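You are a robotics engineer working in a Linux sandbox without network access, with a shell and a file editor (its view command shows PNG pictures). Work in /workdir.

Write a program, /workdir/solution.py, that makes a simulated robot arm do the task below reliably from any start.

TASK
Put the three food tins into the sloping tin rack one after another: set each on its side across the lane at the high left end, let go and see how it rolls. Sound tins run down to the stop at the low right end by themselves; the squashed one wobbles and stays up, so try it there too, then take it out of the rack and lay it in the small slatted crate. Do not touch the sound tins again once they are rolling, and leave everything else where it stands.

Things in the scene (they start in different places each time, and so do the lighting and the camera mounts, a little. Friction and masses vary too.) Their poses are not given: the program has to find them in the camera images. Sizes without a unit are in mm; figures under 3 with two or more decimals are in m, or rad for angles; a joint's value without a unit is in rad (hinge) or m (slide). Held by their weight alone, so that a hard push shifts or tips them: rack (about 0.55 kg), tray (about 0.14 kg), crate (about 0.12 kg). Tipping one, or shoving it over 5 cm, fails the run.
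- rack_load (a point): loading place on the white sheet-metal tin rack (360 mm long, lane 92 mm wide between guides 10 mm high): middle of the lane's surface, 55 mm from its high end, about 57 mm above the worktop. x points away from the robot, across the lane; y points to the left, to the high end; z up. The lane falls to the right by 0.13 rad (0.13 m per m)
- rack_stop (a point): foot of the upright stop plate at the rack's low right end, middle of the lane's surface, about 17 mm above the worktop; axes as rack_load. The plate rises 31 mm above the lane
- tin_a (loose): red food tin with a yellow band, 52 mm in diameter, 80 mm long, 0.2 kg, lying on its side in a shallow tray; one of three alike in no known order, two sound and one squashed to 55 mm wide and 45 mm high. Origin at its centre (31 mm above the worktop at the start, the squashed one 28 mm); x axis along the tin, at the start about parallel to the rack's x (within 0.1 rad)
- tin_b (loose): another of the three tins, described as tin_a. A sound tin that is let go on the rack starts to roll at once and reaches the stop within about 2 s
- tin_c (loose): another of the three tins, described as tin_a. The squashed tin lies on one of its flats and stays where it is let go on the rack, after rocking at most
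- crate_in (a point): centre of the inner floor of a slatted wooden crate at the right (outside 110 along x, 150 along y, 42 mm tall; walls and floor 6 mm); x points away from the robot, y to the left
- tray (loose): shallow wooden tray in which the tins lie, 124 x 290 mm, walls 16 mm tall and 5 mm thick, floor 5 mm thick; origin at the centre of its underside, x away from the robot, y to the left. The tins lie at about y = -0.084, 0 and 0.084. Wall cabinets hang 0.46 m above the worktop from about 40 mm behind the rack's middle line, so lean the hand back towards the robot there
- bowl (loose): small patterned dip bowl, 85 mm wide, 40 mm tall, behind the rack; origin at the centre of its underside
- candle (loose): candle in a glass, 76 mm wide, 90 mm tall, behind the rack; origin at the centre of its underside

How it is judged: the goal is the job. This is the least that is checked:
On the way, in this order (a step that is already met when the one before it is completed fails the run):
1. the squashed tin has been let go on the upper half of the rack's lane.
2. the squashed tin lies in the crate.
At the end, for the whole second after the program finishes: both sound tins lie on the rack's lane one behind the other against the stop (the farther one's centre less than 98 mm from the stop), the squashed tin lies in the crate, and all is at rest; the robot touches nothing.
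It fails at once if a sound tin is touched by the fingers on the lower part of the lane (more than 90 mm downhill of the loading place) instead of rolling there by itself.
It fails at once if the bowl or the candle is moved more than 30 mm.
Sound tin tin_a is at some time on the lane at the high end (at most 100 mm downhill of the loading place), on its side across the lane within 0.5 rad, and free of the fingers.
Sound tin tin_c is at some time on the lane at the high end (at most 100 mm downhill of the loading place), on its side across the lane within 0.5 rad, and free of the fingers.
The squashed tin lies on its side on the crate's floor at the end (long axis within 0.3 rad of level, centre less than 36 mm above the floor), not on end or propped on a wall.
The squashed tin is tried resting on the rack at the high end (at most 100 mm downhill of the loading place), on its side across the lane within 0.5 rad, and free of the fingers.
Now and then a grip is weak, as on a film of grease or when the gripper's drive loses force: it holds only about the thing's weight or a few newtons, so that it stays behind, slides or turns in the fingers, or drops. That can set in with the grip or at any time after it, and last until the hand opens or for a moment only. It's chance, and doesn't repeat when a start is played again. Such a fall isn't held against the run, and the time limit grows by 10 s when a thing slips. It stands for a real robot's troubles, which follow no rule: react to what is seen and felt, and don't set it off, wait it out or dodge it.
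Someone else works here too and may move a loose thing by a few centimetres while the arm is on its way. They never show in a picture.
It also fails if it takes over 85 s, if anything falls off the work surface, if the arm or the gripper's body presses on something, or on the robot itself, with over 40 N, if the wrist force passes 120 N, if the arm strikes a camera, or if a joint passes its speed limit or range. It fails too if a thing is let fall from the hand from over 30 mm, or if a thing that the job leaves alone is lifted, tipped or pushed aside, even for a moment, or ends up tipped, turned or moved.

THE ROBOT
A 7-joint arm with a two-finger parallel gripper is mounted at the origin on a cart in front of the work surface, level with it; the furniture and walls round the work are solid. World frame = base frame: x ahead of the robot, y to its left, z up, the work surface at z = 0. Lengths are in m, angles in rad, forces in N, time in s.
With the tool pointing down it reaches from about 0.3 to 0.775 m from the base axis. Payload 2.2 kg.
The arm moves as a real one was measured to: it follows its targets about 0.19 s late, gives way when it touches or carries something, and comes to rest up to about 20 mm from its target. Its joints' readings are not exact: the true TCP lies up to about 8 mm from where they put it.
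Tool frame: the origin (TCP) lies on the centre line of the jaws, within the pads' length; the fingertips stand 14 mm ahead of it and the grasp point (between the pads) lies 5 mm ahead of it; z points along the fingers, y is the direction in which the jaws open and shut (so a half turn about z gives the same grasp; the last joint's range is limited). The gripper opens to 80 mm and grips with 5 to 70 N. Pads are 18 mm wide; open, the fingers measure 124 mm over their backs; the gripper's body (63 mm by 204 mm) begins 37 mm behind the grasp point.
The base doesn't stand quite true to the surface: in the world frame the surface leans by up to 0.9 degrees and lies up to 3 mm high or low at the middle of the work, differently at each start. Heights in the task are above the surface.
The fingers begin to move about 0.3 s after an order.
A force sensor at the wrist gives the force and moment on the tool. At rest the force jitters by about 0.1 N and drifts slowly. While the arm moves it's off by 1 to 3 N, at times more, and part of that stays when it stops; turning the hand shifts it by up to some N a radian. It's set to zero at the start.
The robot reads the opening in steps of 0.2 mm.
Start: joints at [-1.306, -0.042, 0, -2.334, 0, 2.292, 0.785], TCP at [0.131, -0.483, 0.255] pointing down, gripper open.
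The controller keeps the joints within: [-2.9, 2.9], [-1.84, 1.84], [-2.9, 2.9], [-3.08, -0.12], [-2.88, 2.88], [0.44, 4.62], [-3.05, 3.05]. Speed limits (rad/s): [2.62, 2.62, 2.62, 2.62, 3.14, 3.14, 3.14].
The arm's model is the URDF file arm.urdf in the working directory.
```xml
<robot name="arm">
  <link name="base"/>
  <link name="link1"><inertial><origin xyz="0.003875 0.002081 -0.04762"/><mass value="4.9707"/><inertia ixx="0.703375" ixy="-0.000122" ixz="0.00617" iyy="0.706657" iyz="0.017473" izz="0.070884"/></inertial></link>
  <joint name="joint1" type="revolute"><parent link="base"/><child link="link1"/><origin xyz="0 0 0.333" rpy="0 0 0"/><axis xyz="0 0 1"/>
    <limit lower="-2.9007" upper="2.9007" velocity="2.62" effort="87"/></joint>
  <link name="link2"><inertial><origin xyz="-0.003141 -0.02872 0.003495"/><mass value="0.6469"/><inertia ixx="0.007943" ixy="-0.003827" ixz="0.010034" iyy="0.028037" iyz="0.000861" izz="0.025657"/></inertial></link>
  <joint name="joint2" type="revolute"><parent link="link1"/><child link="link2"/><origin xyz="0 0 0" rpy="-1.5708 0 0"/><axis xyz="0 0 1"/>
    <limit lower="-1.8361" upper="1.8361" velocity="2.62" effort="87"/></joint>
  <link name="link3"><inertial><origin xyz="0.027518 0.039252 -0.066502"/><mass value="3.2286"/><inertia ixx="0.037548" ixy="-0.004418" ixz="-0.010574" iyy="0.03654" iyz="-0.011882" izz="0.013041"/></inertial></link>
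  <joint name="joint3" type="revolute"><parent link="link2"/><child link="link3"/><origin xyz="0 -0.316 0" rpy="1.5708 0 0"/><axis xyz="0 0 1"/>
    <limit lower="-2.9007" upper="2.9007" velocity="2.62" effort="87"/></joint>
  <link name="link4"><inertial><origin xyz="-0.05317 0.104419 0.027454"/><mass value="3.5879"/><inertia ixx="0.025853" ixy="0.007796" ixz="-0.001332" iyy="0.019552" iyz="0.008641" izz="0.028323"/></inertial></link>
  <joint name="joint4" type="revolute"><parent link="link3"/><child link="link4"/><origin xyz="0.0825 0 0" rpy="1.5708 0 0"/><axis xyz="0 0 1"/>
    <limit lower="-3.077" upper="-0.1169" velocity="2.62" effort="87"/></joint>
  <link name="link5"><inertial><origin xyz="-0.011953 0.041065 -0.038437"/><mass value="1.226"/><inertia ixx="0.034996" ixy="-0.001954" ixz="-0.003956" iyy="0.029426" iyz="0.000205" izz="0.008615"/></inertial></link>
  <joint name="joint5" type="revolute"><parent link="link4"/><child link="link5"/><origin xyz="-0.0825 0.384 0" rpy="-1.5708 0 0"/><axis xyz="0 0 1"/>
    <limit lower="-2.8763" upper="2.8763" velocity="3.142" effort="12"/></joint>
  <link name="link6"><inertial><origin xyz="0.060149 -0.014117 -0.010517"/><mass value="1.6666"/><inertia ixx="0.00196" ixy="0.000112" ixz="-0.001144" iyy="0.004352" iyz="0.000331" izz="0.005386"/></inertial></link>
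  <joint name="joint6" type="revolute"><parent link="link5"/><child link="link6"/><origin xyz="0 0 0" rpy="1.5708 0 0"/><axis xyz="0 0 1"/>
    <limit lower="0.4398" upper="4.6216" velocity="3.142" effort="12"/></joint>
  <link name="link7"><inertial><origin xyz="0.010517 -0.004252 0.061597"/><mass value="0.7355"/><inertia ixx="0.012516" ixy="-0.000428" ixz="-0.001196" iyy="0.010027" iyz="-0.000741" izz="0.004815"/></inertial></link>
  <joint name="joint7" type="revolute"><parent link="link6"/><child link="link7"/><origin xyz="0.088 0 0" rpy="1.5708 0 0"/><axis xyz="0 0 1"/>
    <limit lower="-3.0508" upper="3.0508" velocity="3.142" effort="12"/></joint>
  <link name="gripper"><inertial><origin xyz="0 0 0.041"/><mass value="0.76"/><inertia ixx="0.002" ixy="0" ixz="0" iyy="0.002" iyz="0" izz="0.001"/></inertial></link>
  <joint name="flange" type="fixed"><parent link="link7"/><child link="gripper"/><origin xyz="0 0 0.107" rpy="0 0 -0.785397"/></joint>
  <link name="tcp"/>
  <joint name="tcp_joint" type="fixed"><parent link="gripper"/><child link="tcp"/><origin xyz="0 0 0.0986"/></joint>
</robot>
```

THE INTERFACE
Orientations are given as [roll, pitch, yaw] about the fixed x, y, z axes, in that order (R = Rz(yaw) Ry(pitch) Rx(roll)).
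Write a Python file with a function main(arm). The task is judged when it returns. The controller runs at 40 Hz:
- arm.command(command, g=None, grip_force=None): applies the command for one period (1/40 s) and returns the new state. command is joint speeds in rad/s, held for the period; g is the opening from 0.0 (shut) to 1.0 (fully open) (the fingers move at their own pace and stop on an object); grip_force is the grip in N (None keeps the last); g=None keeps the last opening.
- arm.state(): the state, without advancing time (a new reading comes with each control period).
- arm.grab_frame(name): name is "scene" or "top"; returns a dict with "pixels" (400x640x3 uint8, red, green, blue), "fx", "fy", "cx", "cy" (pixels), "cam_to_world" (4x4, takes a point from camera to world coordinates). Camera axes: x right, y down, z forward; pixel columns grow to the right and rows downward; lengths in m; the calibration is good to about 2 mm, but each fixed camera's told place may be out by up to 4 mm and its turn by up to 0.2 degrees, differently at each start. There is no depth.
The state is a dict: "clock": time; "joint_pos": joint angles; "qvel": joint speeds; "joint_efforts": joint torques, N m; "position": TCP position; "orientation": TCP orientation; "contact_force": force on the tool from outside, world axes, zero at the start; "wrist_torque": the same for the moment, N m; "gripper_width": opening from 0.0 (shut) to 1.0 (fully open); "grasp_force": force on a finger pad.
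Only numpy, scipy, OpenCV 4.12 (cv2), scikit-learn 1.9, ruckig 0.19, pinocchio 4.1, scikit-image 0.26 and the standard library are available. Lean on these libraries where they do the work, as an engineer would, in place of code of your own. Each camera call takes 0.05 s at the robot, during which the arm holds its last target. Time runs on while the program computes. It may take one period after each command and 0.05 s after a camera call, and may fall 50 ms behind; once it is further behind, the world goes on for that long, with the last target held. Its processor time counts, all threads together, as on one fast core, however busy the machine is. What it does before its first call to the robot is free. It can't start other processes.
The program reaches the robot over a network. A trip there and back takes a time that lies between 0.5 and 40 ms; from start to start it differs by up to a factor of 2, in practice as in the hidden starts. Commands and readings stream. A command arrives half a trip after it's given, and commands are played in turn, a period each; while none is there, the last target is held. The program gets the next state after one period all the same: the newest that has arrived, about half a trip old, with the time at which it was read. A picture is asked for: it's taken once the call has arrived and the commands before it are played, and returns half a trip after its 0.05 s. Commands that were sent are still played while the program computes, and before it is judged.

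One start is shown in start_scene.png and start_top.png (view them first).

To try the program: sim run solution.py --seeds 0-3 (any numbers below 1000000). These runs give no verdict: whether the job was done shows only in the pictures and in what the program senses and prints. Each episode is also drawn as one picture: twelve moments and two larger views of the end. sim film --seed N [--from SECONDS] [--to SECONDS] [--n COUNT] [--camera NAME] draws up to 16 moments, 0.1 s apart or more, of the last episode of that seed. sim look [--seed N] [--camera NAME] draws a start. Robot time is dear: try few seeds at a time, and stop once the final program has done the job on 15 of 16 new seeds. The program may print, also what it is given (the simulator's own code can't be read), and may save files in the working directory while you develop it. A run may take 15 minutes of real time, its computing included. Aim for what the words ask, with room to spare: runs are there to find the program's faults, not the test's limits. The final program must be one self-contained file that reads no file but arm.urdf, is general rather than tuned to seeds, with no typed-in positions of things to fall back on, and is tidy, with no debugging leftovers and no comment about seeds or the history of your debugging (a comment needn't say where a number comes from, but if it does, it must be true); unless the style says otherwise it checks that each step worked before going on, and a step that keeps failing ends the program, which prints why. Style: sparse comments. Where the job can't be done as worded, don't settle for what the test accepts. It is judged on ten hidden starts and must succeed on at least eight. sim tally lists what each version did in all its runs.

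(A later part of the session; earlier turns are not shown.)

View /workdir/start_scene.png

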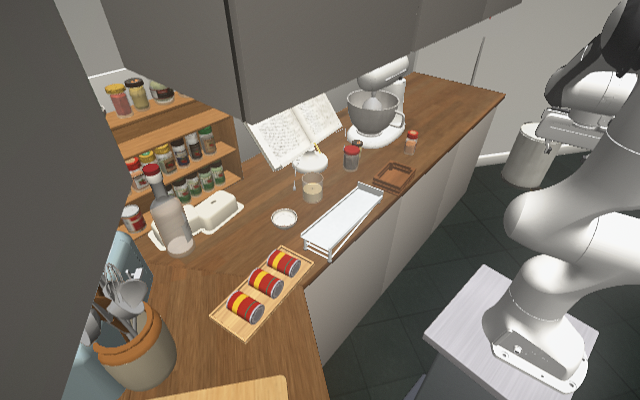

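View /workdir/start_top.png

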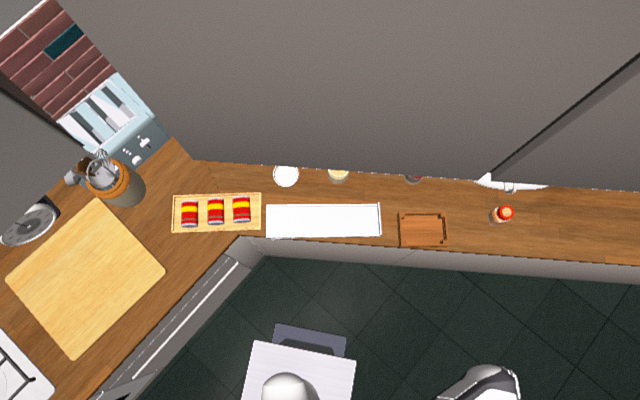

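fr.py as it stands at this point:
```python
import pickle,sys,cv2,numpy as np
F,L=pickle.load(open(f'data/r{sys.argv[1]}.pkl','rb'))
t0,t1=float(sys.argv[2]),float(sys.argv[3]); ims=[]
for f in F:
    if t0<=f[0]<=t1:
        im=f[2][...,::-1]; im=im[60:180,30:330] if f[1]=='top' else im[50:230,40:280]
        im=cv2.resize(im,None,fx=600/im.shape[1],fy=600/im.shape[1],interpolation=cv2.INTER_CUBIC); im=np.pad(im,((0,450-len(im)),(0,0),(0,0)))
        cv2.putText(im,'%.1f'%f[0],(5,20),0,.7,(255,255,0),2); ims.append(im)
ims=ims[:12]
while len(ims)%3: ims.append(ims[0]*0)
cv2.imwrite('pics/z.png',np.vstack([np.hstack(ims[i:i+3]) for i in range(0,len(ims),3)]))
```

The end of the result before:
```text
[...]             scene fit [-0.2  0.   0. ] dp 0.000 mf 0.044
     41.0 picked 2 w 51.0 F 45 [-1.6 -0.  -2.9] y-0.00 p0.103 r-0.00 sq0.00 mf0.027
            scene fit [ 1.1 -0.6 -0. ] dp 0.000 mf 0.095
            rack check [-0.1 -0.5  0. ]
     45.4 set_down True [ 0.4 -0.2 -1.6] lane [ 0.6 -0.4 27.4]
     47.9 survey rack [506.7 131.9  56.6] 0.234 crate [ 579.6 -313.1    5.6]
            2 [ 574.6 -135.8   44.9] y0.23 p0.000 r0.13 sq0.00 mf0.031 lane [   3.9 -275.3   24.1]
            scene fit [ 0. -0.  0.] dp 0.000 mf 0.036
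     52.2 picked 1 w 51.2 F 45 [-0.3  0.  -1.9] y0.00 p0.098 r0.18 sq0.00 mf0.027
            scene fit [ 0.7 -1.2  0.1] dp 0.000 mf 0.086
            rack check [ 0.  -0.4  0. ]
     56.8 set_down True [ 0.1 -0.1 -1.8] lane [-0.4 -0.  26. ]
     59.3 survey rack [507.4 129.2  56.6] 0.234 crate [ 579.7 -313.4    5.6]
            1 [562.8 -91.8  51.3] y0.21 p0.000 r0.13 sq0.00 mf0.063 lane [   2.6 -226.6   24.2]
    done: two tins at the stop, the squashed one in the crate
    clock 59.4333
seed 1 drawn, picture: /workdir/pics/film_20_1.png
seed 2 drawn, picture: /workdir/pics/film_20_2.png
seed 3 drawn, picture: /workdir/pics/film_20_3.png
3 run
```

```bash
cd /workdir; cat > lg.py <<'E'
import pickle,sys,numpy as np
np.set_printoptions(precision=1,suppress=True,linewidth=200)
F,L=pickle.load(open(f'data/r{sys.argv[1]}.pkl','rb'))
for r in L[(L[:,0]>float(sys.argv[2]))&(L[:,0]<float(sys.argv[3]))][::int(sys.argv[4])]: print('%5.2f'%r[0],r[7:10]*1000,'err',(r[7:13]-r[1:7])*1000,'F',r[13:16],'T',r[16:19]*100,'%.1f %.0f'%(r[19]*1000,r[20]))
E
python3 lg.py 284993 18.6 20.4 2; echo; python3 lg.py 284993 28.6 30.2 3; echo; python3 lg.py 284993 41.8 43.3 2; python3 fr.py 284993 17 42
```

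View /workdir/pics/z.png

```text
18.62 [536.8 109.  121.4] err [-2.1 -1.2  2.  -0.1 -4.9  0.9] F [-0.   0.3 -1.5] T [-28.   11.9  -0.8] 54.4 45
18.68 [536.7 109.2 120.3] err [-2.2 -1.   4.6  0.2 -6.1  0.9] F [-0.   0.3 -0.9] T [-25.9  12.6   0.4] 54.4 45
18.73 [536.6 109.6 117.5] err [-2.3 -0.6  6.4  0.  -7.3  1. ] F [ 0.3  0.8 -0.9] T [-25.4  14.5   0. ] 54.4 45
18.77 [536.7 110.  113.2] err [-2.2 -0.2  6.5  0.1 -7.1  1. ] F [ 0.3  1.4 -1.5] T [-25.6  14.9  -0.2] 54.4 45
18.82 [537.  110.4 108.1] err [-1.9  0.1  4.8  0.1 -5.5  0.8] F [ 0.2  1.1 -2.4] T [-26.3  16.4  -0.5] 54.4 45
18.88 [537.3 110.7 103.1] err [-1.6  0.4  1.8  0.5 -3.2  0.4] F [-0.2  0.5 -3.4] T [-27.9  16.4  -0.8] 54.4 45
18.93 [537.7 110.8  99.2] err [-1.2  0.5 -1.5  1.  -1.2 -0.2] F [-0.3  0.7 -3.7] T [-28.6  16.7  -0.2] 54.4 45
18.98 [538.1 110.8  97.2] err [-0.8  0.6 -3.6  1.4 -0.1 -0.7] F [-0.2  1.1 -3.7] T [-26.   16.4   0.8] 54.4 45
19.02 [538.5 110.7  96.9] err [-0.4  0.5 -3.9  1.3  0.2 -0.9] F [-1.1  0.4 -3.5] T [-29.9  27.7  -0.5] 54.4 45
19.07 [539.4 110.8  98. ] err [ 0.5  0.5 -2.7  1.7  2.4 -1.1] F [-0.5  0.3 -2.7] T [-27.5  15.7   0.1] 54.4 45
19.12 [540.2 110.8  99.5] err [ 1.3  0.5 -1.3  1.7  4.1 -0.9] F [ 0.5  0.5 -2. ] T [-24.5   9.2  -0.4] 54.4 45
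19.18 [540.5 110.7 100.9] err [ 1.6  0.5  0.1  1.5  5.  -0.4] F [-0.3  0.6 -2.3] T [-27.1  15.6  -0.8] 54.4 45
19.23 [540.6 110.7 102.1] err [1.7 0.5 1.4 1.2 5.1 0.3] F [-0.   0.3 -1.8] T [-27.1  15.3  -0.2] 54.4 45
19.27 [540.6 110.9 103.1] err [1.7 0.6 2.3 1.1 5.1 0.9] F [-0.   0.4 -2. ] T [-25.6  14.7  -0.6] 54.4 45
19.32 [540.3 110.9 103.5] err [1.4 0.7 2.7 1.2 4.4 1.2] F [-0.4  0.5 -1.3] T [-26.5  16.2  -0.3] 54.4 45
19.38 [540.1 110.9 103.2] err [1.2 0.6 2.4 1.1 3.6 1. ] F [ 0.2  0.8 -2. ] T [-25.4  10.6  -0.3] 54.4 45
19.43 [539.3 110.7 102.3] err [0.4 0.5 1.5 1.3 1.6 0.9] F [-0.1  0.5 -2.5] T [-26.8  13.1  -0.6] 54.4 45
19.48 [538.3 110.5 101.1] err [-0.6  0.3  0.4  1.4 -1.2  0.7] F [-0.3  0.5 -2.2] T [-28.1  16.7   1.1] 54.4 45
19.52 [537.5 110.3 100. ] err [-1.4  0.1 -0.3  1.2 -3.6  0.8] F [-0.7  0.3 -2.4] T [-28.6  21.8   0.5] 54.4 45
19.57 [537.1 110.3  99. ] err [-1.8  0.  -0.7  1.3 -5.2  0.7] F [-0.3  0.4 -2.4] T [-27.9  15.2  -0.2] 54.4 45
19.62 [537.  110.2  97.9] err [-1.9 -0.1 -0.8  1.2 -6.1  0.4] F [-0.3  0.4 -2.3] T [-26.5  16.3  -0.3] 54.4 45
19.68 [537.1 110.   96.9] err [-1.8 -0.2 -0.8  0.6 -6.2 -0. ] F [-0.2  0.4 -2.1] T [-27.   16.4  -0. ] 54.4 45
19.73 [537.5 109.9  95.8] err [-1.4 -0.4 -0.9 -0.5 -5.7 -0.4] F [-0.3  0.2 -2.2] T [-26.5  15.5  -0.3] 54.4 45
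19.77 [538.  109.8  95. ] err [-0.9 -0.4 -0.7 -1.5 -4.6 -0.5] F [ 0.   0.4 -2.1] T [-27.3  14.5   0.1] 54.4 45
19.82 [538.4 109.8  94.3] err [-0.5 -0.4 -0.4 -1.8 -3.4 -0.5] F [-0.1  0.5 -2.1] T [-27.2  13.8  -1.1] 54.4 45
19.88 [538.8 109.9  93.8] err [-0.1 -0.4  0.1 -2.  -2.3 -0.3] F [-0.6  0.4 -1.1] T [-27.   15.3  -0.3] 54.4 45
19.93 [539.3 109.9  93.5] err [ 0.4 -0.3  0.8 -1.8 -0.7 -0.1] F [-0.7  0.3 -0.7] T [-26.9  12.8  -0.6] 54.4 45
19.98 [539.6 110.   93.5] err [ 0.7 -0.3  1.8 -1.7  0.8  0.1] F [-0.4  0.1 -0.5] T [-26.7  11.6  -1. ] 54.4 45
20.02 [539.7 110.   93.4] err [ 0.8 -0.2  2.7 -1.6  1.8  0.5] F [-0.5  0.2 -0.2] T [-27.7  12.8  -0.9] 54.4 45
20.07 [539.8 110.1  93.2] err [ 0.9 -0.2  3.5 -1.4  2.5  0.8] F [-0.7  0.   0.4] T [-26.4  13.1   0. ] 54.4 45
20.12 [539.9 110.2  93. ] err [ 1.  -0.1  4.3 -1.2  3.4  0.9] F [-0.9 -0.   1.2] T [-24.4  14.1  -0.2] 54.4 45
20.18 [540.1 110.2  92.7] err [ 0.1  0.  -0.2  0.1  0.6 -0. ] F [-1.  -0.1  2.1] T [-23.3  11.8   0.2] 54.4 45
20.23 [540.3 110.2  92.4] err [ 0.3  0.1 -1.4  0.1  2.  -0.1] F [-1.1 -0.1  2.9] T [-20.9  12.   -0.5] 54.4 45
20.27 [540.4 110.2  92.7] err [ 0.4  0.  -3.8  0.1  2.7 -0.1] F [ 0.5 -0.1 -0.6] T [-29.7 -17.1  -9. ] 54.4 45
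20.32 [541.2 110.2  94.8] err [ 1.2  0.1 -6.3  0.4  5.8 -0.6] F [-0.1  0.1 -3.4] T [-30.3  19.1  -0.4] 54.4 45
20.38 [541.9 110.3  98.7] err [ 1.9  0.2 -8.1  1.   8.2 -1.1] F [ 0.1  0.5 -4. ] T [-29.9  17.4  -0.8] 54.4 45

28.61 [495.2 464.8  61.7] err [ 0.4 -0.3  0.6 -0.9  0.5 -0.2] F [-0.1  0.5 -2. ] T [-1.4 19.8 -0.1] 54.4 45
28.68 [494.9 464.5  60.8] err [ 0.1 -0.6  1.  -0.8 -0.7 -0.8] F [ 0.4  0.7 -1.9] T [ 2.7 17.2  0.1] 54.4 45
28.76 [494.4 464.1  58.8] err [-0.4 -1.1  0.5 -0.7 -2.9 -2. ] F [-0.1  0.6 -2.2] T [-1.4 19.9  0.1] 54.4 45
28.83 [494.  463.9  56.7] err [-0.7 -1.2 -0.1 -0.4 -3.8 -2.2] F [-0.1  0.6 -2.1] T [-0.5 20.  -0.5] 54.4 45
28.91 [493.9 464.2  54.9] err [-0.8 -1.  -0.4 -0.  -3.2 -1.6] F [-0.5  0.7 -2.2] T [ 0.4 19.9  0. ] 54.4 45
28.98 [494.1 464.5  53.5] err [-0.7 -0.7 -0.3  0.1 -2.3 -1. ] F [-0.1  0.7 -2.1] T [ 1.1 19.6 -0.4] 54.4 45
29.06 [494.3 464.8  52.4] err [-0.5 -0.4  0.1  0.4 -1.7 -0.5] F [-0.2  0.3 -2.2] T [ 0.6 18.6  0.1] 54.4 45
29.13 [494.5 465.   51.4] err [-0.3 -0.2  0.6  0.5 -1.3 -0.3] F [-0.   0.4 -2.1] T [ 0.2 19.3  0.2] 54.4 45
29.21 [494.6 465.1  50.4] err [-0.2  0.   1.1  0.9 -1.  -0.2] F [-0.3  0.2 -1.9] T [ 0.2 18.1 -0.3] 54.4 45
29.28 [494.6 465.2  49.1] err [-0.1  0.   1.3  0.9 -0.8 -0.1] F [-0.3  0.6 -2.1] T [ 0.9 19.1 -0.3] 54.4 45
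29.36 [494.6 465.2  47.7] err [-0.1  0.   1.4  0.7 -0.5 -0. ] F [-0.1  0.6 -1.9] T [ 0.6 19.6  0.3] 54.4 45
29.43 [494.6 465.2  46.1] err [-0.2  0.1  1.3  0.5 -0.2  0.1] F [-0.9  0.1  0.2] T [-5.7 19.9 -0.8] 54.4 45
29.51 [495.  465.7  45.9] err [0.2 0.6 2.6 0.4 2.  1.1] F [-0.5  0.1  0.8] T [-6.2 12.6 -1.6] 54.4 45
29.58 [495.4 466.   45.9] err [0.6 0.8 4.1 0.  3.  1.4] F [-0.7  0.2  0.6] T [-3.6 15.4 -2. ] 54.4 45
29.66 [495.4 466.1  45.6] err [ 0.7  0.9  5.3 -0.   3.1  1.5] F [-1.2  0.   2.2] T [-5.7 16.1 -2. ] 54.4 45
29.73 [495.5 466.3  45.1] err [ 0.1  0.2 -0.5  0.2  0.7  0.5] F [-1.4 -0.2  3.6] T [-10.3  13.2  -2.8] 54.4 45
29.81 [495.9 466.5  45.8] err [ 0.4  0.4  0.3 -0.   2.   1.2] F [ 0.2  0.1 -0.6] T [-4.4  0.4 -2.1] 54.4 45
29.88 [496.2 466.8  46.9] err [ 0.7  0.8  1.4 -0.1  3.3  2. ] F [-0.4  0.5 -2. ] T [ 1.8 19.6 -0. ] 54.4 45
29.96 [496.1 466.7  46.9] err [ 0.7  0.7  1.3 -0.1  3.   1.8] F [-0.5  0.6 -2.1] T [ 3.9 21.  -0.1] 54.4 45
30.03 [496.  466.6  46.6] err [ 0.6  0.6  1.  -0.1  2.5  1.4] F [-0.4  0.5  0.1] T [ 1.6 16.3 -0.1] 58.5 0
30.11 [496.  466.7  46.6] err [ 0.6  0.6  1.1 -0.1  2.5  1.5] F [-0.3  0.2 -0.2] T [-1.9 16.4 -0.1] 65.1 0
30.18 [496.  466.6  46.6] err [ 0.6  0.6  1.1 -0.1  2.5  1.4] F [-0.3  0.5 -0.3] T [-1.7 15.7 -0.6] 67.6 0

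41.83 [541.4 110.9 102.7] err [1.8 0.5 1.9 1.1 5.1 0.6] F [-0.2  0.3 -2.4] T [-28.   15.2  -0.9] 54.4 45
41.88 [541.3 111.  103.5] err [1.6 0.6 2.7 1.1 5.  1. ] F [-0.2  0.7 -2.1] T [-24.7  15.2  -1. ] 54.4 45
41.92 [541.1 111.  103.5] err [1.4 0.6 2.7 1.  4.2 1.1] F [ 0.2  0.8 -2. ] T [-25.8   8.4  -1. ] 54.4 45
41.98 [540.5 110.9 102.8] err [0.9 0.5 2.  1.3 2.7 0.9] F [ 0.1  0.7 -1.8] T [-26.2  11.2  -0.8] 54.4 45
42.02 [539.6 110.8 101.8] err [-0.1  0.4  1.   1.4  0.2  0.8] F [-0.1  0.6 -2.1] T [-25.6  14.8  -0.8] 54.4 45
42.08 [538.6 110.5 100.6] err [-1.1  0.1 -0.   1.4 -2.4  0.7] F [-0.7  0.8 -2.3] T [-27.6  16.5  -0.3] 54.4 45
42.12 [538.  110.4  99.6] err [-1.6 -0.  -0.5  1.2 -4.5  0.8] F [-0.   0.7 -1.9] T [-25.2  11.7  -0.7] 54.4 45
42.17 [537.7 110.3  98.5] err [-1.9 -0.1 -0.7  1.1 -5.7  0.5] F [-0.1  0.7 -2.2] T [-26.5  16.3   0.9] 54.4 45
42.23 [537.7 110.2  97.5] err [-1.9 -0.2 -0.8  0.9 -6.3  0.2] F [-0.1  0.5 -2.1] T [-26.5  17.2  -0.3] 54.4 45
42.27 [538.  110.1  96.4] err [-1.6 -0.3 -0.9  0.1 -6.1 -0.2] F [-0.2  0.3 -1.9] T [-26.7  16.4  -0. ] 54.4 45
42.33 [538.5 110.   95.5] err [-1.2 -0.4 -0.8 -1.  -5.1 -0.5] F [-0.1  0.4 -2. ] T [-27.5  14.8  -0.5] 54.4 45
42.38 [538.9 110.   94.7] err [-0.7 -0.4 -0.5 -1.5 -4.  -0.5] F [ 0.1  0.3 -2.1] T [-27.3  14.1  -0.6] 54.4 45
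42.42 [539.3 110.   94.1] err [-0.3 -0.4 -0.1 -1.7 -2.9 -0.4] F [-0.   0.6 -2.2] T [-27.3  13.6  -0.1] 54.4 45
42.48 [539.6 110.1  93.5] err [-0.  -0.3  0.3 -1.7 -2.1 -0.1] F [-0.2  0.4 -2.2] T [-26.7  14.4   0.3] 54.4 45
42.52 [539.8 110.2  92.9] err [ 0.1 -0.2  0.7 -1.5 -1.5  0.2] F [ 0.1  0.6 -2. ] T [-27.1  13.8  -0.5] 54.4 45
42.58 [539.7 110.3  92.2] err [ 0.1 -0.1  1.  -1.1 -1.2  0.3] F [ 0.   0.6 -2. ] T [-26.1  13.6  -1.1] 54.4 45
42.62 [539.6 110.4  91.5] err [-0.   0.   1.2 -0.8 -1.1  0.5] F [-0.2  0.3 -2.2] T [-27.3  14.8   0.1] 54.4 45
42.67 [539.5 110.5  90.6] err [-0.1  0.1  1.4 -0.8 -0.9  0.5] F [-0.2  0.2 -2. ] T [-26.5  14.7  -0.1] 54.4 45
42.73 [539.4 110.5  89.7] err [-0.2  0.1  1.5 -0.5 -0.7  0.5] F [-0.5  0.6 -2.2] T [-26.1  16.   -0.3] 54.4 45
42.77 [539.3 110.5  88.6] err [-0.3  0.1  1.4 -0.5 -0.6  0.3] F [-0.4  0.7 -2.2] T [-26.7  15.5  -0.8] 54.4 45
42.83 [539.4 110.5  87.6] err [-0.2  0.1  1.3 -0.5 -0.3  0.2] F [-5.8 -1.  14.9] T [ -1.2 106.6  13.6] 54.4 45
42.88 [540.  110.6  87.7] err [ 0.4  0.2  2.4 -0.5  1.9  0.1] F [-0.1  0.2 -0.3] T [-27.1  20.6   0. ] 54.4 45
42.92 [540.3 110.6  87.6] err [ 0.7  0.2  3.4 -0.6  2.5  0.5] F [-0.5  0.1  0.6] T [-28.2  26.6   0.3] 54.4 45
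42.98 [540.6 110.5  87.6] err [ 0.9  0.1  4.4 -0.6  3.2  1. ] F [-0.9 -0.1  2.2] T [-26.8  34.1   2.6] 54.4 45
43.02 [540.7 110.5  87.6] err [ 0.1  0.  -0.  -0.1  0.6  0.4] F [-1.2 -0.2  3.4] T [-25.6  38.1   2.3] 54.4 45
43.08 [540.9 110.5  87.6] err [ 0.3 -0.   0.  -0.   1.4  0.6] F [-1.  -0.3  1.3] T [-35.5  35.1   2. ] 54.4 45
43.12 [540.9 110.5  87.7] err [ 0.3 -0.   0.1 -0.1  1.5  0.6] F [-0.6  0.2 -0.4] T [-29.6  24.6   0.6] 54.4 45
43.17 [541.  110.5  87.8] err [ 0.4 -0.   0.2  0.4  1.7  0.4] F [-0.4  0.3 -1.1] T [-27.1  21.1   0.7] 54.4 45
43.23 [541.  110.5  87.9] err [ 0.4 -0.   0.3  0.7  1.8  0.2] F [-0.3  0.6 -1.1] T [-22.2  18.7  -0.9] 54.4 45
43.27 [541.  110.5  87.9] err [ 0.4 -0.   0.3  1.   1.8  0. ] F [-0.2  0.6 -1.2] T [-23.4  17.9  -1. ] 54.4 45
```

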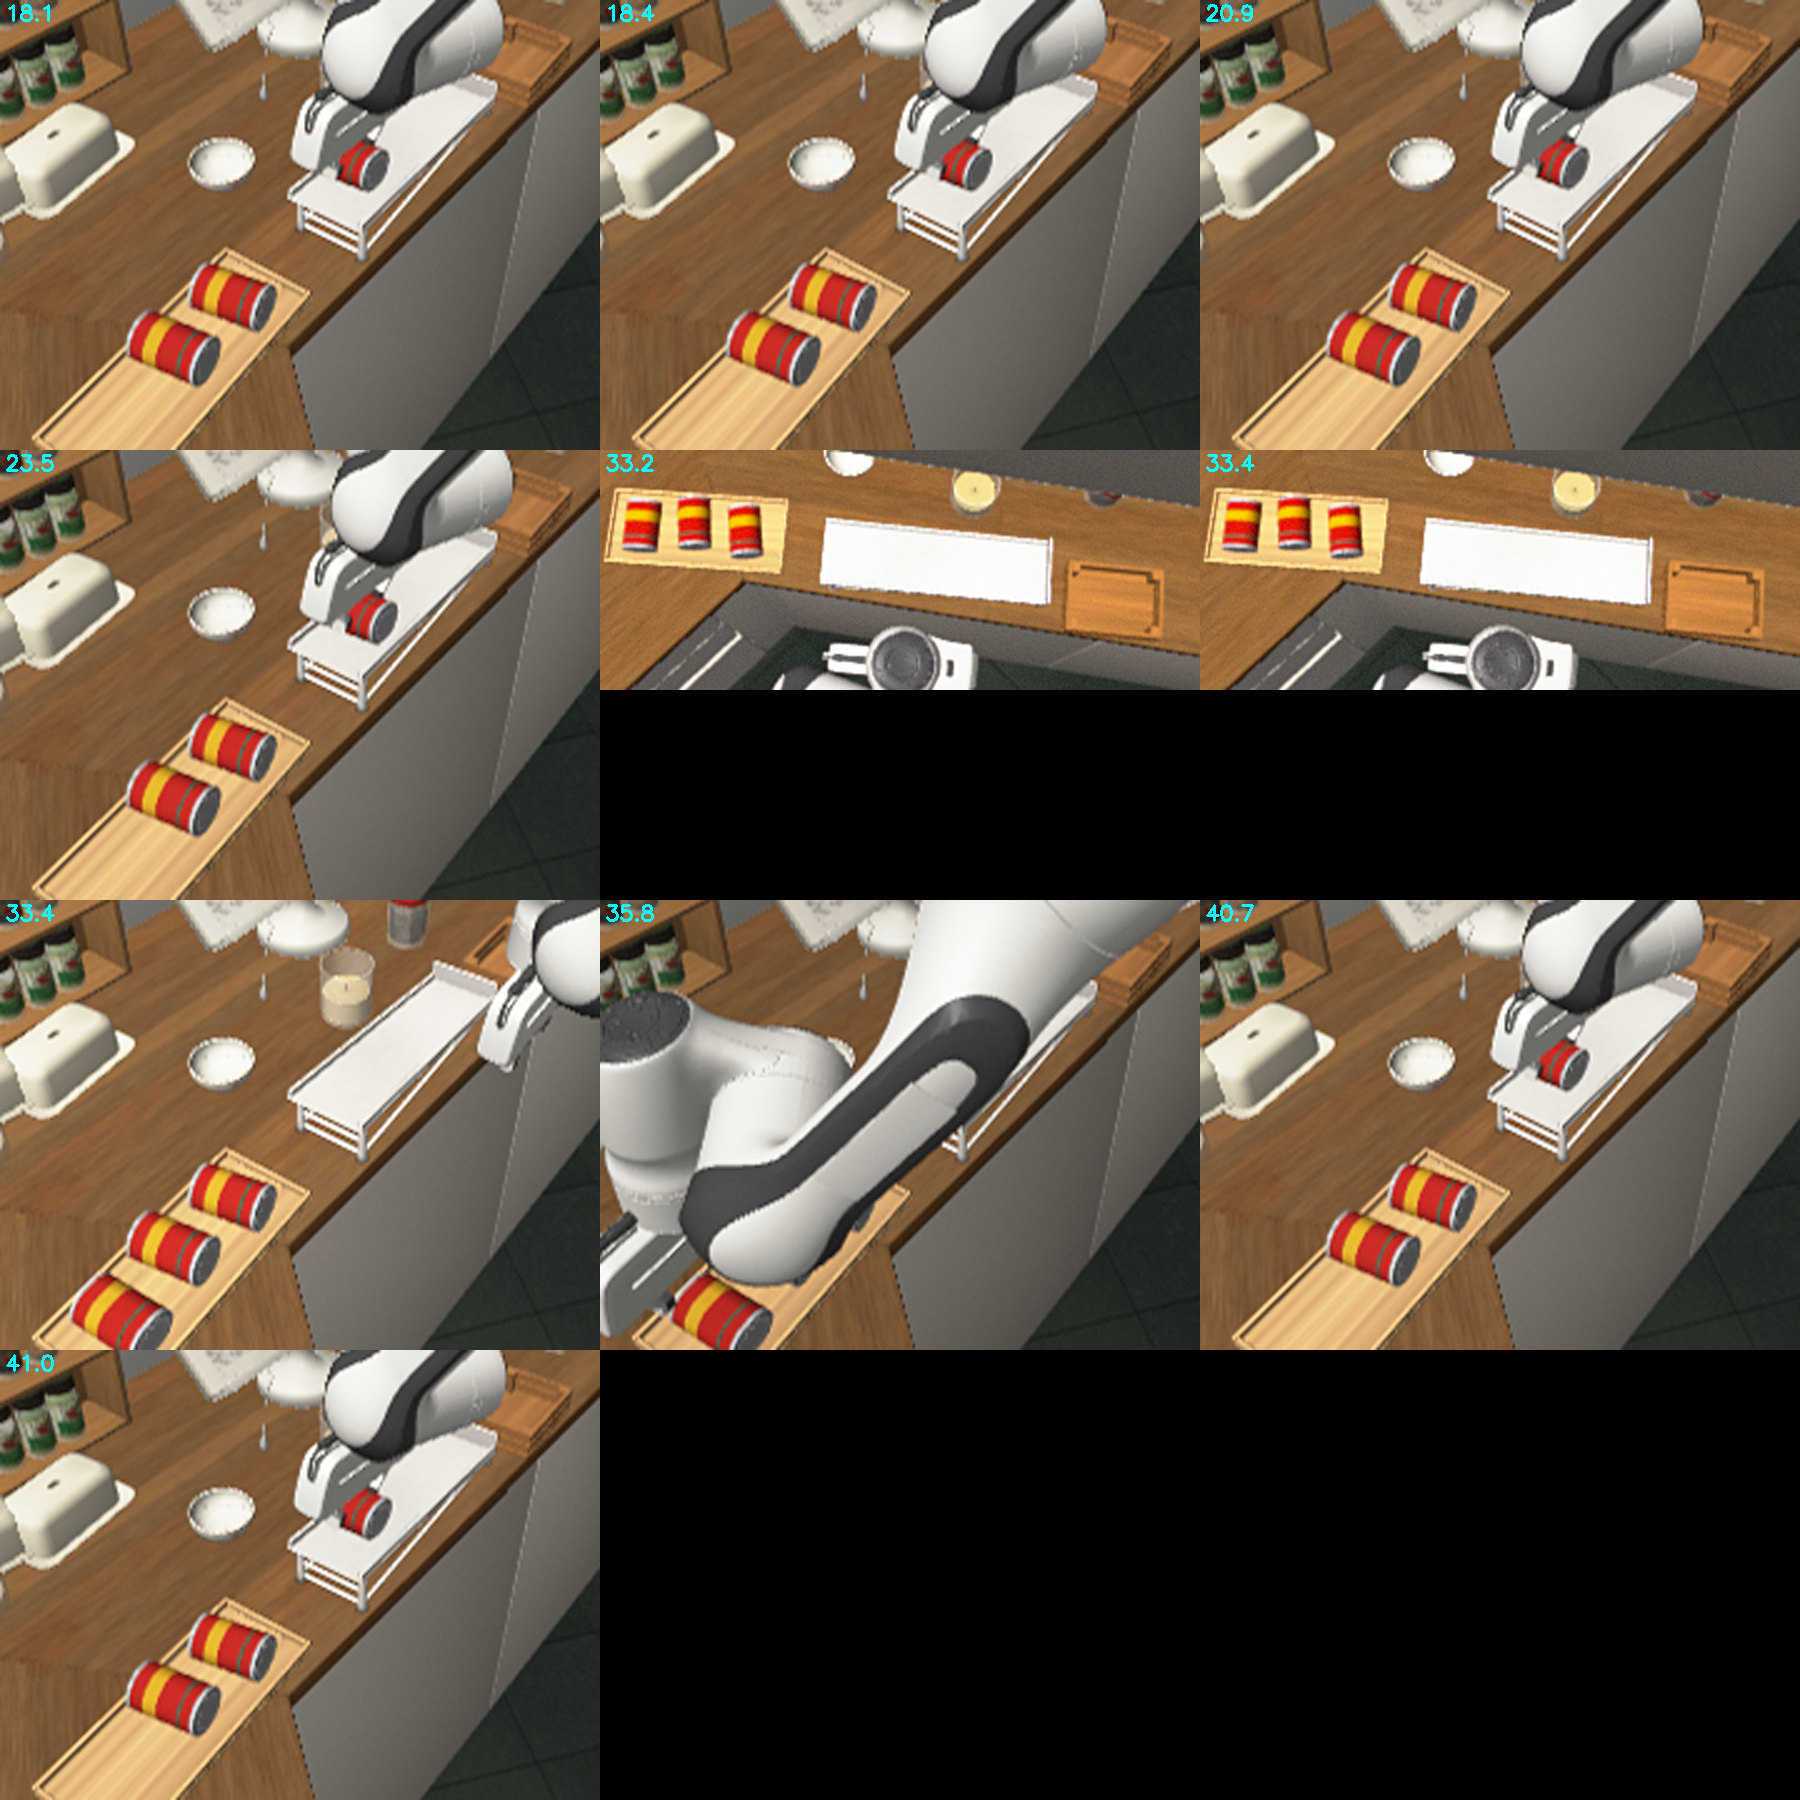

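```bash
cd /workdir; python3 - <<'E'
import pickle,cv2,numpy as np
F,L=pickle.load(open('data/r284993.pkl','rb')); ims=[]
for t,(u,v) in ((18.1,(185,115)),(23.5,(187,117)),(40.7,(185,115)),(45.4,(180,125)),(50.9,(185,115)),(10.9,(82,210))):
    f=min([f for f in F if f[1]=='scene'],key=lambda f:abs(f[0]-t)); im=cv2.resize(f[2][v-22:v+22,u-22:u+22,::-1],None,fx=13,fy=13,interpolation=cv2.INTER_CUBIC); cv2.putText(im,'%.1f'%f[0],(5,20),0,.7,(255,255,0),2); ims.append(im); print(f[0],f[7]*1000)
cv2.imwrite('pics/z.png',np.vstack([np.hstack(ims[:3]),np.hstack(ims[3:])]))
E
python3 lg.py 284993 15.2 16.3 2;echo;  python3 lg.py 284993 37.8 38.9 2
```

View /workdir/pics/z.png

```text
18.15 [538.56428242 114.22449739 121.87221835 204.00855805  98.81401383
 130.41366296]
23.4583 [530.63535871 107.96163963 119.2688782  200.44604575  97.70338158
 130.27738237]
40.7167 [538.58281543 114.1750191  121.94648779 204.08367433  98.74152287
 130.49413727]
45.4 [390.11113158  -6.91795277 160.89568601 199.74226956  95.24562381
   0.84975211]
50.2083 [540.04875075 114.4662911  121.81693803 200.26519079 100.90143679
 129.59167737]
10.8833 [389.07865592  -7.91971782 160.01453394 199.50490165  92.92985653
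   0.95143513]
15.22 [493.5 464.1  37.2] err [-1.2 -1.1 -1.7  0.3 -4.2 -2.2] F [-0.4  0.4 -0.3] T [-1.9 19.8 -0.8] 70.5 0
15.28 [493.3 464.1  36.7] err [-1.4 -1.1 -2.1  0.4 -4.6 -2.3] F [-0.3  0.4 -0.5] T [-0.8 16.4 -0. ] 70.5 0
15.32 [493.5 464.1  36.8] err [-1.3 -1.  -2.1  0.4 -4.  -2. ] F [-0.4  0.7  0.2] T [ 0.9 17.2 -0.2] 70.5 0
15.38 [493.9 464.6  37.3] err [-0.8 -0.6 -1.6  0.4 -2.3 -1. ] F [-0.3  0.8  0.2] T [ 0.1 14.4  0.2] 70.5 0
15.43 [494.4 465.   37.8] err [-0.4 -0.1 -1.1  0.3 -0.9 -0.2] F [-0.2  0.6  0. ] T [ 0.5 17.3 -0.9] 70.5 0
15.47 [494.8 465.5  38.3] err [ 0.1  0.3 -0.5  0.2  0.3  0.5] F [-0.5  0.3  0.3] T [-0.3 15.4 -0.9] 68.5 0
15.53 [495.2 465.9  38.9] err [0.5 0.7 0.  0.1 1.4 1.1] F [-0.   0.7  0.1] T [ 4.4 12.  -0.1] 64.4 0
15.57 [495.4 466.   39.4] err [0.6 0.9 0.5 0.1 2.1 1.5] F [-0.4  0.6  0.2] T [ 1.4 15.4 -0.3] 59.9 0
15.62 [495.5 466.   39.8] err [0.8 0.9 0.9 0.  2.3 1.6] F [-0.4  2.1 -1.5] T [42.9 26.4  3.8] 54.8 6
15.68 [495.4 466.   39.7] err [0.7 0.9 0.9 0.  2.2 1.6] F [-0.1  1.5  0.2] T [23.7 10.4  1.5] 54.4 45
15.72 [495.4 466.   39.7] err [0.7 0.8 0.9 0.1 2.2 1.5] F [-0.1  0.5 -0.1] T [ 0.3 11.7 -1.2] 54.4 45
15.78 [495.4 466.   39.7] err [0.7 0.8 0.6 0.1 2.2 1.4] F [-0.1  0.7  0.3] T [ 5.1 14.6 -0.3] 54.4 45
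15.82 [495.4 466.   39.7] err [ 0.7  0.8 -1.   0.1  2.2  1.5] F [-0.1  0.7  0.3] T [ 5.1 12.9  0.4] 54.4 45
15.88 [495.4 466.   40. ] err [ 0.7  0.8 -4.4  0.1  2.2  1.5] F [-0.4  0.6 -2.9] T [ 0.3 22.  -0.7] 54.4 45
15.93 [495.4 465.9  41.3] err [ 0.7  0.8 -9.1 -0.1  2.2  1.3] F [-0.   0.8 -3.6] T [-0.7 23.8  0.1] 54.4 45
15.97 [495.5 465.9  44.7] err [  0.7   0.7 -13.9  -0.2   2.5   1.2] F [ 0.1  0.3 -4.3] T [-0.8 23.5 -0.7] 54.4 45
16.02 [495.7 465.9  50.9] err [  1.    0.7 -17.5  -0.8   2.9   0.7] F [ 0.1  0.3 -4.1] T [ 0.5 23.2 -0.5] 54.4 45
16.07 [496.1 465.8  59.7] err [  1.3   0.7 -19.5  -1.7   2.8   0.1] F [-0.3  0.7 -4. ] T [ 1.  22.  -0.5] 54.4 45
16.12 [496.4 465.7  70.8] err [  1.6   0.5 -19.3  -2.2   1.9  -0.6] F [-0.4  0.6 -3.6] T [ 1.6 19.6 -0.6] 54.4 45
16.18 [496.4 465.5  83.1] err [  1.7   0.4 -17.2  -2.2   0.3  -1.4] F [-0.7  0.4 -2.9] T [ 1.9 17.8 -0.9] 54.4 45
16.23 [496.2 465.2  95.5] err [  1.5   0.3 -13.4  -2.   -1.6  -2.2] F [ 0.1  0.4 -1.6] T [ 2.9 16.5  0.2] 54.4 45
16.27 [495.8 464.7 106.8] err [ 0.9  1.  -8.8 -1.7 -3.5 -3.3] F [-0.1  0.6 -0.7] T [ 4.7 15.5  0.4] 54.4 45

37.82 [493.2 466.4  37. ] err [-1.3 -1.2 -2.2  0.4 -4.5 -2.5] F [-0.2  0.5 -0.4] T [ 0.1 17.3 -0.9] 72.6 0
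37.87 [493.3 466.6  37.1] err [-1.2 -1.  -2.   0.5 -3.8 -2.2] F [-0.2  0.4  0.2] T [ 1.7 16.3 -0.2] 72.6 0
37.92 [493.7 467.   37.6] err [-0.8 -0.5 -1.6  0.4 -2.2 -1. ] F [-0.3  0.4  0.2] T [ 1.1 14.4 -0.5] 72.6 0
37.97 [494.2 467.5  38.1] err [-0.3 -0.1 -1.   0.3 -0.8 -0.2] F [-0.3  0.6  0.4] T [-0.5 17.5 -0.7] 72.6 0
38.02 [494.7 467.9  38.6] err [ 0.2  0.3 -0.5  0.2  0.4  0.4] F [-0.1  0.3  0.2] T [ 0.4 15.8 -0.1] 70.5 0
38.07 [495.  468.2  39.1] err [ 0.5  0.7 -0.   0.2  1.3  1. ] F [0.2 0.8 0.2] T [ 5.5 12.2  0.6] 66.5 0
38.12 [495.1 468.4  39.6] err [0.6 0.8 0.5 0.1 1.9 1.4] F [-0.2  0.4 -0.4] T [-1.5 17.8 -1.4] 61.9 0
38.17 [495.2 468.5  40. ] err [0.7 0.9 0.9 0.1 2.3 1.6] F [-0.1  0.4 -0.1] T [ 1.9 14.5 -3. ] 57.1 0
38.22 [495.2 468.5  40.1] err [0.7 0.9 1.  0.1 2.3 1.7] F [-0.6  0.6 -0.1] T [ 7.1 20.4 -0.3] 54.4 45
38.27 [495.2 468.4  40.1] err [0.7 0.9 1.  0.1 2.3 1.6] F [-0.3  0.6 -0. ] T [ 7.3 15.8  0.5] 54.4 45
38.32 [495.2 468.4  40.1] err [0.7 0.8 0.7 0.  2.3 1.6] F [-0.2  0.6  0.3] T [ 4.2 11.8 -0.1] 54.4 45
38.37 [495.2 468.4  40.1] err [ 0.7  0.8 -0.9  0.   2.3  1.6] F [-0.1  0.7  0.2] T [ 7.6 12.4 -0.3] 54.4 45
38.42 [495.2 468.4  40.4] err [ 0.7  0.8 -4.3  0.1  2.3  1.5] F [-0.2  0.4 -3.1] T [ 0.3 20.6 -0.2] 54.4 45
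38.47 [495.2 468.3  41.6] err [ 0.7  0.7 -9.1 -0.1  2.2  1.3] F [-0.1  0.5 -4.3] T [-0.5 22.9 -0.2] 54.4 45
38.52 [495.3 468.2  45. ] err [  0.8   0.7 -13.9  -0.3   2.5   1.1] F [-0.4  0.6 -4.8] T [-0.2 24.   0.1] 54.4 45
38.57 [495.6 468.3  51.2] err [  1.    0.7 -17.5  -0.9   2.9   0.7] F [-0.2  0.6 -4.5] T [ 0.6 23.6  0.5] 54.4 45
38.62 [495.9 468.2  60. ] err [  1.4   0.6 -19.5  -1.7   2.8   0.1] F [ 0.2  0.5 -4.1] T [ 1.6 22.  -0.1] 54.4 45
38.67 [496.1 468.1  70.9] err [  1.6   0.5 -19.4  -2.2   1.9  -0.7] F [-0.2  0.9 -4. ] T [ 2.1 20.  -0.7] 54.4 45
38.72 [496.2 467.9  83.2] err [  1.6   0.4 -17.2  -2.3   0.3  -1.5] F [-1.3  0.8 -3. ] T [ 3.1 18.3 -1. ] 54.4 45
38.77 [496.  467.6  95.6] err [  1.4   0.4 -13.5  -2.1  -1.6  -2.3] F [-0.1  1.3 -2.5] T [ 2.9 16.5 -0.8] 54.4 45
38.82 [495.5 467.2 106.9] err [ 0.8  1.  -8.8 -1.7 -3.5 -3.4] F [-0.3  1.2 -1.8] T [ 5.7 15.9  0.5] 54.4 45
38.87 [495.  466.2 115.8] err [-0.   2.5 -4.1 -1.9 -5.2 -4.5] F [-0.7  1.2 -0.6] T [10.3 18.4  0.8] 54.4 45
```

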